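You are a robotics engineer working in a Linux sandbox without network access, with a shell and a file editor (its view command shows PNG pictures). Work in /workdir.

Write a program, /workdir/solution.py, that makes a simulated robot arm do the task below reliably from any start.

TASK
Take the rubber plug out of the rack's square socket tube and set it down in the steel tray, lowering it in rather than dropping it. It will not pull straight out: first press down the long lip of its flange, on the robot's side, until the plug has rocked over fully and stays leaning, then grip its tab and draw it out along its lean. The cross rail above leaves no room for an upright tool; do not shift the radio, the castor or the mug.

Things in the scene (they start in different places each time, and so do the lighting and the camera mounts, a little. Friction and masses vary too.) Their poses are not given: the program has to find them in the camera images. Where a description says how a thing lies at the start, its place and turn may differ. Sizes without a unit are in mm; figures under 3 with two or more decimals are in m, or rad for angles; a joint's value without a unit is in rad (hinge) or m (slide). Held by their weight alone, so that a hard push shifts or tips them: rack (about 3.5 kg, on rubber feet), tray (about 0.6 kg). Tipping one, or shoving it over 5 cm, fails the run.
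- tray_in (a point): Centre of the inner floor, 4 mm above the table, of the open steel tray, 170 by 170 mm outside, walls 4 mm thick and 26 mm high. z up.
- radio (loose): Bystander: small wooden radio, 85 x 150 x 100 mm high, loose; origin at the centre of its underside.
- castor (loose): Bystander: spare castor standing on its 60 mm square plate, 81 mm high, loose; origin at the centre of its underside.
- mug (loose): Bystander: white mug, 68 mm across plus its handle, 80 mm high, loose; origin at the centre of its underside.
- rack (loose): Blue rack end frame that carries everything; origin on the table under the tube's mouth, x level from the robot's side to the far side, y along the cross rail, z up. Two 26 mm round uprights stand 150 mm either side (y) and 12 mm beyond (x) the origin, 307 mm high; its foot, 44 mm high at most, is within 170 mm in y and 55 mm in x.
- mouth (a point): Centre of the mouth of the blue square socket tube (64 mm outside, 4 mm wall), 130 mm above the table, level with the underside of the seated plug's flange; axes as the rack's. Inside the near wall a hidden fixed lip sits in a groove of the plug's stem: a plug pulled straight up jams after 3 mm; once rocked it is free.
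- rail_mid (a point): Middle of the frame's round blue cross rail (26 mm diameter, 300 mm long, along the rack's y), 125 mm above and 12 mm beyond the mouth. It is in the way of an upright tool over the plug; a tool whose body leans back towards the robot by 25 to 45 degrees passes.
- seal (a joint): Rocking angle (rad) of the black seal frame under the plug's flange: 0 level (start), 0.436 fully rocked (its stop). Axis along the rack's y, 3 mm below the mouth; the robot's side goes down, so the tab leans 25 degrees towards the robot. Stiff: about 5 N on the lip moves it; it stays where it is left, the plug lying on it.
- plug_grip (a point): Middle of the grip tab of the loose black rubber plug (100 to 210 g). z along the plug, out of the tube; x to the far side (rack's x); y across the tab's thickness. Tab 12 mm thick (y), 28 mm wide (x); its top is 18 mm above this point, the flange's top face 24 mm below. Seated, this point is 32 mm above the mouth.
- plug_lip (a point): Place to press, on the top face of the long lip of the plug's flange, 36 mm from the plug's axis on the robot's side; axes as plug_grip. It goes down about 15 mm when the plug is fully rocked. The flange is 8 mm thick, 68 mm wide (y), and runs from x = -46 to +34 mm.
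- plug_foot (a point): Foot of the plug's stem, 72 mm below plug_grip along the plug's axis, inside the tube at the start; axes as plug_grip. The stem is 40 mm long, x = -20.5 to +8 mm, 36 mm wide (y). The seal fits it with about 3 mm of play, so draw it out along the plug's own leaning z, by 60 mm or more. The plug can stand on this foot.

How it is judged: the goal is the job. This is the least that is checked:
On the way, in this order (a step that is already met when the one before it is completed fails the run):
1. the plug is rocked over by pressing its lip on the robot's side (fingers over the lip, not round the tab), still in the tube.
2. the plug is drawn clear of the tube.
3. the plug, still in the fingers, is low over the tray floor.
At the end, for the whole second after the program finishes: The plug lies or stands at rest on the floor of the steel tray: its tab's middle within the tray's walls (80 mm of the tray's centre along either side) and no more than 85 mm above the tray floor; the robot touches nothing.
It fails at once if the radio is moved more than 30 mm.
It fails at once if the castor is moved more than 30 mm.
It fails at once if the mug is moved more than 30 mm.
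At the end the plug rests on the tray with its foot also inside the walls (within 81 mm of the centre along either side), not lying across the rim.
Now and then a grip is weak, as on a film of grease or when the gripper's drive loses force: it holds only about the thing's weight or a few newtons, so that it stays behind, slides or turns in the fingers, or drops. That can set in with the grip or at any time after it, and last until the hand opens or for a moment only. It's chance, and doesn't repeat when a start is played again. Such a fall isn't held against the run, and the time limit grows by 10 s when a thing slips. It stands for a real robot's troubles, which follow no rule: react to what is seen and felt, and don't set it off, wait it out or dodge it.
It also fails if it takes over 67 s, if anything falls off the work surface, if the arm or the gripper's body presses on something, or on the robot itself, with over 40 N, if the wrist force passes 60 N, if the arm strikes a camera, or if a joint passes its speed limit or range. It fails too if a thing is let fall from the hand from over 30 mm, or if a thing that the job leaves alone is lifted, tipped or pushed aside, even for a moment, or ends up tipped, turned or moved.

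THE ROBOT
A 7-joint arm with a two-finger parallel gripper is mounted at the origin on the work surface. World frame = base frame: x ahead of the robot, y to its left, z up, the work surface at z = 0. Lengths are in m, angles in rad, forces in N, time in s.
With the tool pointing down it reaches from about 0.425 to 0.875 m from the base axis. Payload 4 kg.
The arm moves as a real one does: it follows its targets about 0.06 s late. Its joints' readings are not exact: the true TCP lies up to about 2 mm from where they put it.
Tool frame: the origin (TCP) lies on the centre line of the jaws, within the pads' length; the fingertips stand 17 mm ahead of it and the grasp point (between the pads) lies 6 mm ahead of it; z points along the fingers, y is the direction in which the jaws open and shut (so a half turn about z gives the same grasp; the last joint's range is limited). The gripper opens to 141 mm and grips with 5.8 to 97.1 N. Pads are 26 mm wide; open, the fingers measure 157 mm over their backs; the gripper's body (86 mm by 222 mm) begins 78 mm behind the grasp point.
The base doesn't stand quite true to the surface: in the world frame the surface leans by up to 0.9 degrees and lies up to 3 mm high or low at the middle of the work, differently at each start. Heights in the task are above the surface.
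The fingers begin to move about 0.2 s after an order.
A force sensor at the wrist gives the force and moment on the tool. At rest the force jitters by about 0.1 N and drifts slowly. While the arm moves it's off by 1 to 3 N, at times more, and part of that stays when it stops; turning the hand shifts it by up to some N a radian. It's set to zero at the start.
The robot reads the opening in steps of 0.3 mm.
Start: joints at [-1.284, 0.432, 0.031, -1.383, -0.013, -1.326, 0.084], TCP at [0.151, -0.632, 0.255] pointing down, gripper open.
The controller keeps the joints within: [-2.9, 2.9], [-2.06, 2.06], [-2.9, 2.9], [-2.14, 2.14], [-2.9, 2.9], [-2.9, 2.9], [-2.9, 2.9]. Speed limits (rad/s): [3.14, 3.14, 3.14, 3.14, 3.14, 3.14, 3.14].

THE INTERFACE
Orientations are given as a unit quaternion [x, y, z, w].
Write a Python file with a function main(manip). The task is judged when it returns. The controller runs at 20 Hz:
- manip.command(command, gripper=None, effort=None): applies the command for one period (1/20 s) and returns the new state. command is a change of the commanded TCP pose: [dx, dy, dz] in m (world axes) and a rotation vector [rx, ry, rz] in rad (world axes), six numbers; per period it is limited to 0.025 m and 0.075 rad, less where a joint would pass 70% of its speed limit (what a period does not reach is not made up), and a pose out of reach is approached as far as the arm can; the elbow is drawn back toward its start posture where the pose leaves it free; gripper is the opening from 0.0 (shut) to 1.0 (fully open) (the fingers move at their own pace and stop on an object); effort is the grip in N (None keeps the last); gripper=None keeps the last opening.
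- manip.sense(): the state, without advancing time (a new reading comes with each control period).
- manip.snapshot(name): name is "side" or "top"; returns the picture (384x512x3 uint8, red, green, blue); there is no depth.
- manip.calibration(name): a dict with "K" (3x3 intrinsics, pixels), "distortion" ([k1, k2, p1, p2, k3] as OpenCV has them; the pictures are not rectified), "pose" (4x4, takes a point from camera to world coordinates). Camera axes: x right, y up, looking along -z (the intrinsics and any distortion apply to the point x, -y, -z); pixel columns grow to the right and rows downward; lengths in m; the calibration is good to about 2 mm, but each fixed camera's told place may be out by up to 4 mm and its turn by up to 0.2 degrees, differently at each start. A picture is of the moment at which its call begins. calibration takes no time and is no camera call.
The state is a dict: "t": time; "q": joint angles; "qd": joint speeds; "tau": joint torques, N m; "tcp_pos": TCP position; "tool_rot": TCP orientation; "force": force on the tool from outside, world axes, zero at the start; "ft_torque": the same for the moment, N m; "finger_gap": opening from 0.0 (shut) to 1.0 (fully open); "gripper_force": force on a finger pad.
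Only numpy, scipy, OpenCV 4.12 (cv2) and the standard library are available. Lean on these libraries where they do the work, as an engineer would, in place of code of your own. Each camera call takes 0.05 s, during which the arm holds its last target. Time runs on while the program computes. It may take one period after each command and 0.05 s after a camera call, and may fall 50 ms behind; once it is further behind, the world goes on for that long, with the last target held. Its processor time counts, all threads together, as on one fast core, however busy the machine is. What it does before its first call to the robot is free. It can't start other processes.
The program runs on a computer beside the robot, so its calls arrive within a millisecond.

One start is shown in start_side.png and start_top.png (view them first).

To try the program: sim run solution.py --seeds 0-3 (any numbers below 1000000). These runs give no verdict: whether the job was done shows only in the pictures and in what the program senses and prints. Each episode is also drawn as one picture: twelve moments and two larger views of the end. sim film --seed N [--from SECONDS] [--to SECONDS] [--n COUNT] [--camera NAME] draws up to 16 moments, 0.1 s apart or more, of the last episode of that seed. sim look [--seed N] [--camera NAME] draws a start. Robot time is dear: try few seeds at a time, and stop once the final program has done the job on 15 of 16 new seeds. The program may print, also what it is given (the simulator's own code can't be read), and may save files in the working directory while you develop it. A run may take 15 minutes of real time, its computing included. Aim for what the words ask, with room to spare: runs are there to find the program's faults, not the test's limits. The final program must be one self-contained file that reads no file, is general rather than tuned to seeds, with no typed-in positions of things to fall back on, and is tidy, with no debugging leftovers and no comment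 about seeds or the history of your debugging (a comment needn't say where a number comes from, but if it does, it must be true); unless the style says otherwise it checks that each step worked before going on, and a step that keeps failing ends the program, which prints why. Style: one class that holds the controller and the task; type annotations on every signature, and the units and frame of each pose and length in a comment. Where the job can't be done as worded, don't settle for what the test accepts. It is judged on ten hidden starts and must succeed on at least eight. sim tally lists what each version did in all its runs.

View /workdir/start_side.png

View /workdir/start_top.png

```bash
cd /workdir; ls -la; sim --help; sim run --help; sim look --help; sim film --help; nproc; python3 -c "import cv2,scipy,numpy;print(cv2.__version__,scipy.__version__,numpy.__version__)"; python3 -c "import matplotlib"
```

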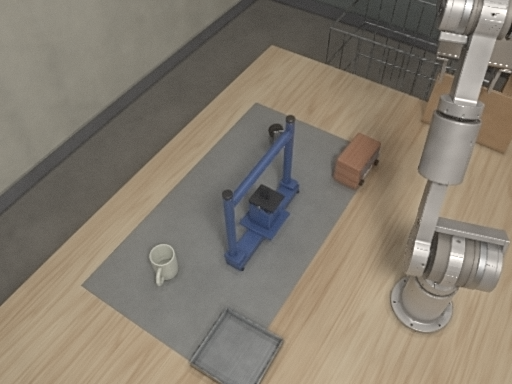

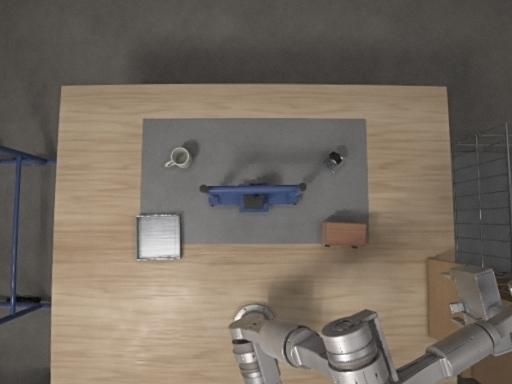

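```text
total 500
drwxr-xr-x  3 agent agent   4096 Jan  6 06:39 .
drwxr-xr-x 23 root  root    4096 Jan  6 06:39 ..
drwxr-xr-x  2 agent agent   4096 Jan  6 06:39 pics
-rw-r--r--  1 agent agent 260741 Jan  1  1970 start_side.png
-rw-r--r--  1 agent agent 235635 Jan  1  1970 start_top.png
usage: sim [-h] {run,look,film,tally} ...

positional arguments:
  {run,look,film,tally}

options:
  -h, --help            show this help message and exit
usage: sim run [-h] [--seeds SEEDS] [--film] program

positional arguments:
  program

options:
  -h, --help     show this help message and exit
  --seeds SEEDS
  --film
usage: sim look [-h] [--seed SEED] [--camera CAMERA]

options:
  -h, --help       show this help message and exit
  --seed SEED
  --camera CAMERA
usage: sim film [-h] [--seed SEED] [--from START] [--to STOP] [--n N]
                [--camera CAMERA]

options:
  -h, --help       show this help message and exit
  --seed SEED
  --from START
  --to STOP
  --n N
  --camera CAMERA
4
4.12.0 1.16.1 2.3.5
Traceback (most recent call last):
  File "<string>", line 1, in <module>
    import matplotlib
ModuleNotFoundError: No module named 'matplotlib'
```

```bash
cd /workdir; mkdir -p d; cat > grab.py <<'E'
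import numpy as np, cv2, pickle, time, os
def main(manip):
    out={}
    for n in ("side","top"):
        out[n]=[manip.snapshot(n) for _ in range(3)]
        out[n+"_cal"]=manip.calibration(n)
    out["s"]=manip.sense()
    print(out["side_cal"],out["top_cal"],out["s"])
    k=len(os.listdir("d"))
    pickle.dump(out,open("d/g_%d.pkl"%int(abs(out["top_cal"]["pose"][0][3])*1e6),"wb"))
E
time sim run grab.py --seeds 0-1; ls d pics; sim look --seed 2; sim tally
```

```text
seed 0: ran (1.6 s)
  peaks (forces smoothed over 0.04 s; joint_speed as a share of its limit): {'wrist_N': 0.11, 'joint_speed': 0.0}
  printed:
    {'K': array([[465.11154016,   0.        , 251.28583297],
           [  0.        , 465.11154016, 190.88541238],
           [  0.        ,   0.        ,   1.        ]]), 'distortion': array([-0.07645973,  0.        ,  0.        ,  0.        ,  0.        ]), 'pose': array([[-0.83247277,  0.4342192 , -0.34415517,  0.08694843],
           [-0.55401873, -0.64423957,  0.52727471,  0.65024121],
           [ 0.00723442,  0.62961025,  0.77687747,  1.12951415],
           [ 0.        ,  0.        ,  0.        ,  1.        ]])} {'K': array([[338.24048645,   0.        , 256.98549649],
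           [  0.        , 338.24048645, 192.4272086 ],
           [  0.        ,   0.        ,   1.        ]]), 'distortion': array([-0.05990051,  0.        ,  0.        ,  0.        ,  0.        ]), 'pose': array([[-0.00592155,  0.99451566, -0.10441999,  0.39417383],
           [-0.9999636 , -0.00653047, -0.00549057, -0.01201386],
           [-0.00614237,  0.10438368,  0.99451813,  1.30006298],
           [ 0.        ,  0.        ,  0.        ,  1.        ]])} {'t': 0.3, 'q': array([-1.28078194,  0.43249108,  0.0342302 , -1.3881342 , -0.01322956,
           -1.32373397,  0.08588354]), 'qd': array([ 2.74764077e-04,  7.48546465e-04,  4.23309949e-04, -7.34525635e-04,
            2.10461493e-04,  9.24788654e-05,  3.91777374e-05]), 'tau': array([-3.64044487e-01, -4.39487107e+01, -1.92462431e+00,  1.46861267e+01,
           -1.67035947e+00, -5.46131590e-02, -4.36392570e-02]), 'tcp_pos': array([ 0.15430915, -0.6302111 ,  0.2532523 ]), 'tool_rot': array([ 7.86201135e-01, -6.17968939e-01, -6.34732458e-04, -1.32790672e-03]), 'force': array([-0.10293545, -0.00541726, -0.0428532 ]), 'ft_torque': array([-0.00486916, -0.00092273, -0.01570307]), 'gripper_force': 0.0, 'finger_gap': 0.9997438087105038}
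seed 1: ran (1.6 s)
  peaks (forces smoothed over 0.04 s; joint_speed as a share of its limit): {'wrist_N': 0.24, 'joint_speed': 0.0}
  printed:
    {'K': array([[465.11154016,   0.        , 251.28583297],
           [  0.        , 465.11154016, 190.88541238],
           [  0.        ,   0.        ,   1.        ]]), 'distortion': array([-0.07645973,  0.        ,  0.        ,  0.        ,  0.        ]), 'pose': array([[-0.85150316,  0.40767392, -0.32976406,  0.10030196],
           [-0.52434157, -0.6654714 ,  0.53123792,  0.67512031],
           [-0.0028767 ,  0.62525978,  0.78041139,  1.13995036],
           [ 0.        ,  0.        ,  0.        ,  1.        ]])} {'K': array([[338.24048645,   0.        , 256.98549649],
           [  0.        , 338.24048645, 192.4272086 ],
           [  0.        ,   0.        ,   1.        ]]), 'distortion': array([-0.05990051,  0.        ,  0.        ,  0.        ,  0.        ]), 'pose': array([[-2.01563664e-02,  9.94627899e-01, -1.01533561e-01,
             3.95216577e-01],
           [-9.99796657e-01, -2.01136117e-02,  1.44492572e-03,
             9.74452326e-03],
           [-6.05043183e-04,  1.01542039e-01,  9.94831065e-01,
             1.32147369e+00],
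           [ 0.00000000e+00,  0.00000000e+00,  0.00000000e+00,
             1.00000000e+00]])} {'t': 0.3, 'q': array([-1.2872287 ,  0.43249017,  0.03422386, -1.38331779, -0.01317846,
           -1.32358352,  0.08536178]), 'qd': array([ 1.20238601e-05, -2.43815649e-04, -3.91561055e-04,  2.58788387e-05,
            6.21225773e-04,  9.38004110e-04, -5.01146148e-04]), 'tau': array([ 2.52601947e-01, -4.41572944e+01, -2.01768900e+00,  1.88078931e+01,
           -1.68228920e+00, -1.11068383e-01,  1.83561124e-02]), 'tcp_pos': array([ 0.15091811, -0.63331895,  0.25532424]), 'tool_rot': array([ 7.84341006e-01, -6.20328204e-01,  1.45080675e-03,  2.57482230e-05]), 'force': array([ 0.09679503, -0.02251902,  0.01220283]), 'ft_torque': array([ 0.0040929 , -0.03252558,  0.00417612]), 'gripper_force': 0.0, 'finger_gap': 0.9997438087105038}
2 run
d:
g_394173.pkl
g_395216.pkl

pics:
picture: /workdir/pics/look_1.png
version 1, grab.py: 2 runs, on seeds 0-1; peak wrist force 0 N, highest fall 0 mm, largest shift of a thing to be left alone 0 mm
The program as it stands hasn't run.

real	0m3.958s
user	0m0.030s
sys	0m0.004s
```

```bash
cd /workdir; sim run grab.py --seeds 2-11 | grep seed; python3 - <<'E'
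import pickle,glob,cv2,numpy as np,os
fs=sorted(glob.glob('d/g_*.pkl'),key=os.path.getmtime)
for i,f in enumerate(fs): os.rename(f,'d/s%d.pkl'%i)
D=[pickle.load(open('d/s%d.pkl'%i,'rb')) for i in range(len(fs))]
for n in('side','top'):
    im=np.vstack([np.hstack([D[r*3+c][n][0] for c in range(3)]) for r in range(4)])
    cv2.imwrite('all_%s.png'%n,im[...,::-1])
print(np.std(np.array(D[0]['top'],float),axis=0).mean())
E
```

View /workdir/all_side.png

View /workdir/all_top.png

View /workdir/pics/look_1.png

```text
seed 2: ran (1.6 s)
seed 3: ran (1.6 s)
seed 4: ran (1.6 s)
seed 5: ran (1.6 s)
seed 6: ran (1.6 s)
seed 7: ran (1.6 s)
seed 8: ran (1.6 s)
seed 9: ran (1.6 s)
seed 10: ran (1.6 s)
seed 11: ran (1.6 s)
1.0502764199519525
```

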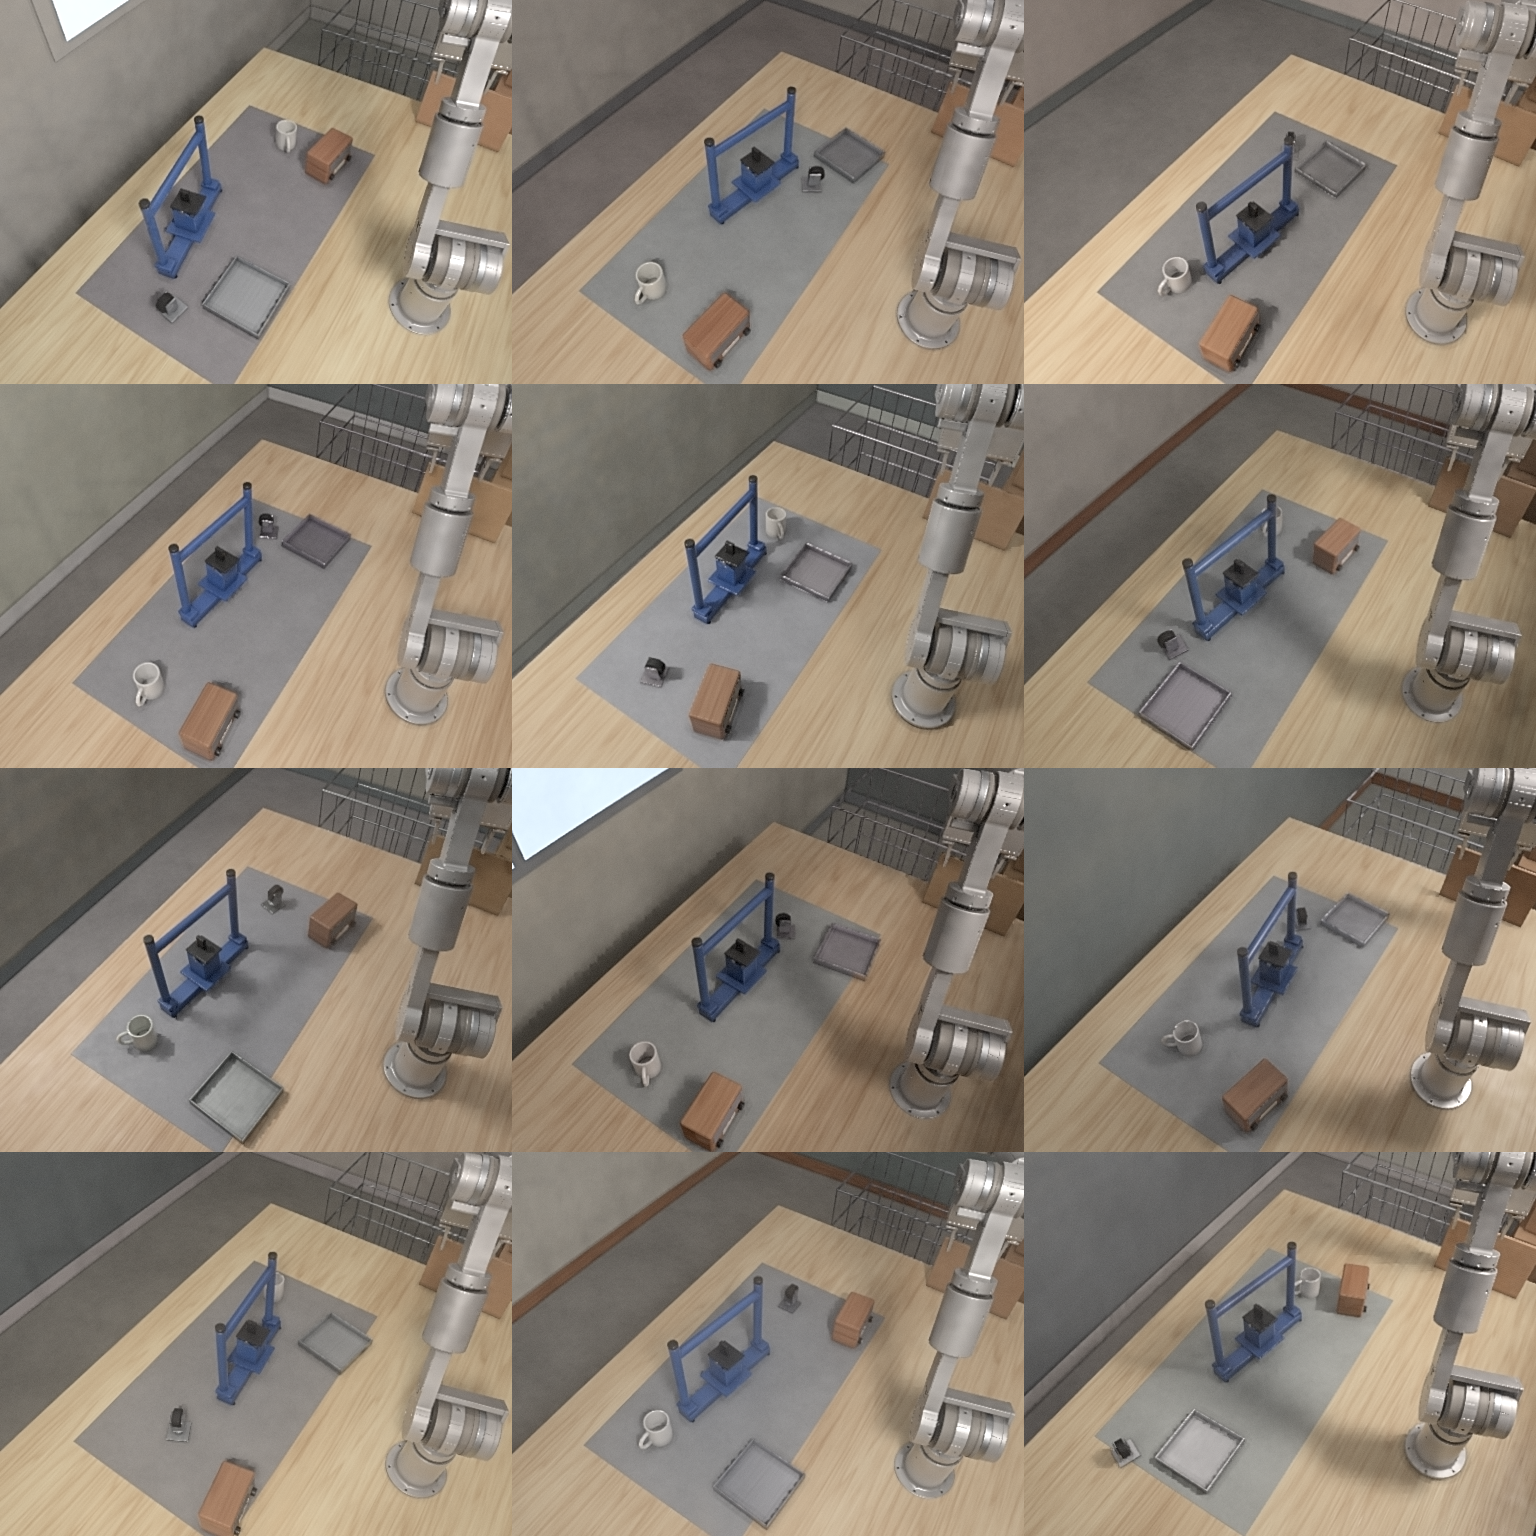

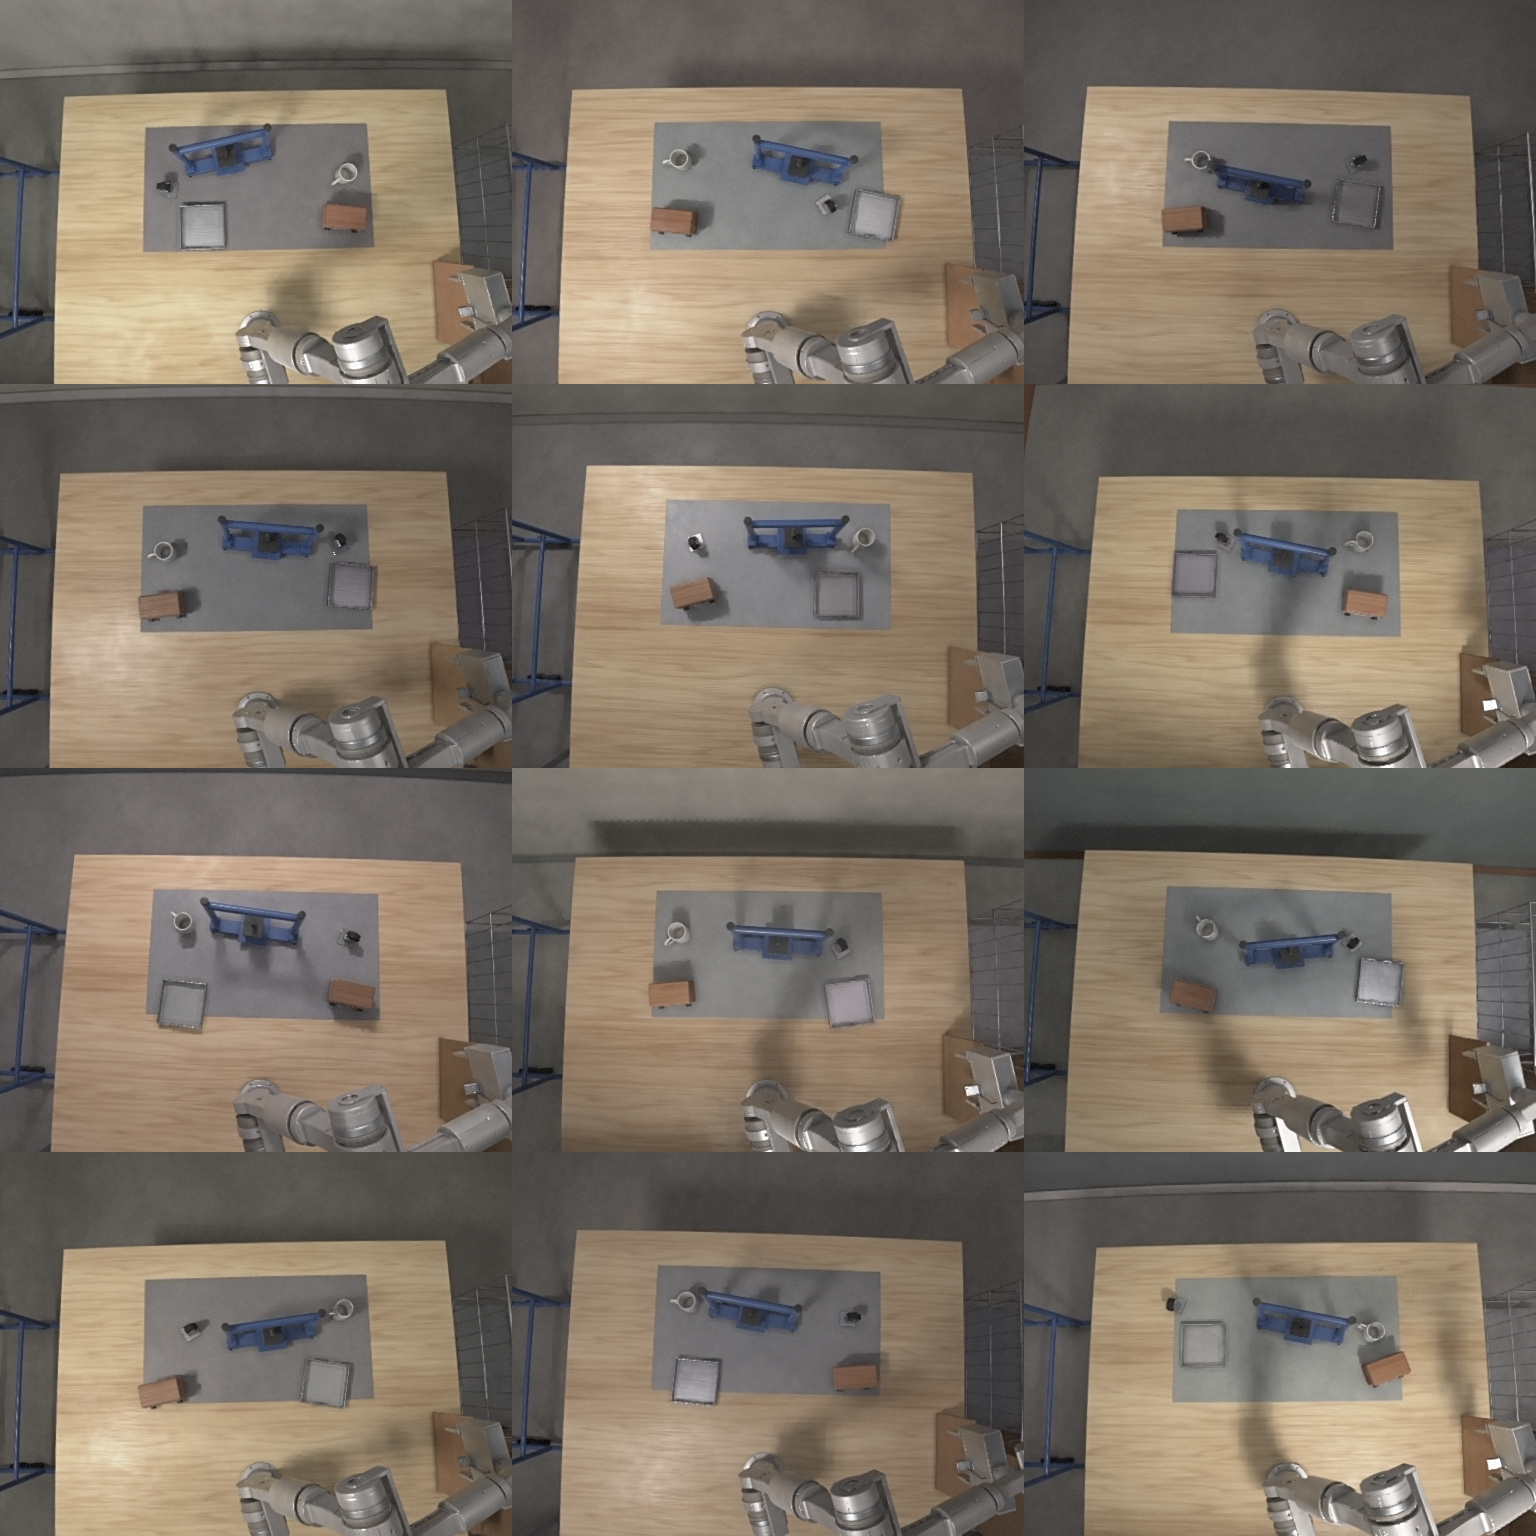

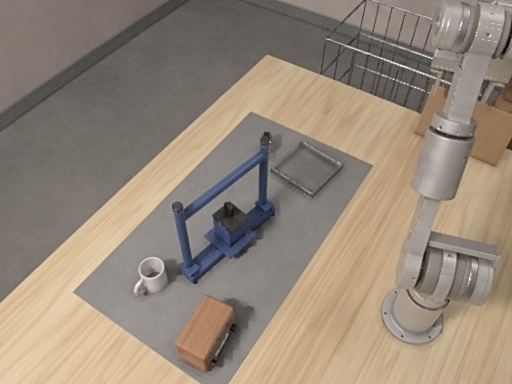

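```bash
cd /workdir; python3 - <<'E'
import pickle,cv2,numpy as np
rows=[]
for i in (0,3,6):
    D=pickle.load(open('d/s%d.pkl'%i,'rb'))
    r=[]
    for n in('side','top'):
        im=np.mean(D[n],0).astype(np.uint8)
        h=cv2.cvtColor(im,cv2.COLOR_RGB2HSV)
        m=(h[...,0]>100)&(h[...,0]<120)&(h[...,1]>90); m[:,:80]=0; m[:100]=0
        y,x=np.nonzero(m); cx,cy=int(np.median(x)),int(np.median(y))-(8 if n=='side' else 0)
        w=85 if n=='side' else 64
        c=im[cy-w:cy+w,cx-w:cx+w]
        c=(255*(c/255.)**0.7).astype(np.uint8)
        r.append(cv2.resize(c,(680,680),interpolation=cv2.INTER_CUBIC))
    rows.append(np.vstack(r))
cv2.imwrite('z.png',np.hstack(rows)[...,::-1])
E
```

View /workdir/z.png

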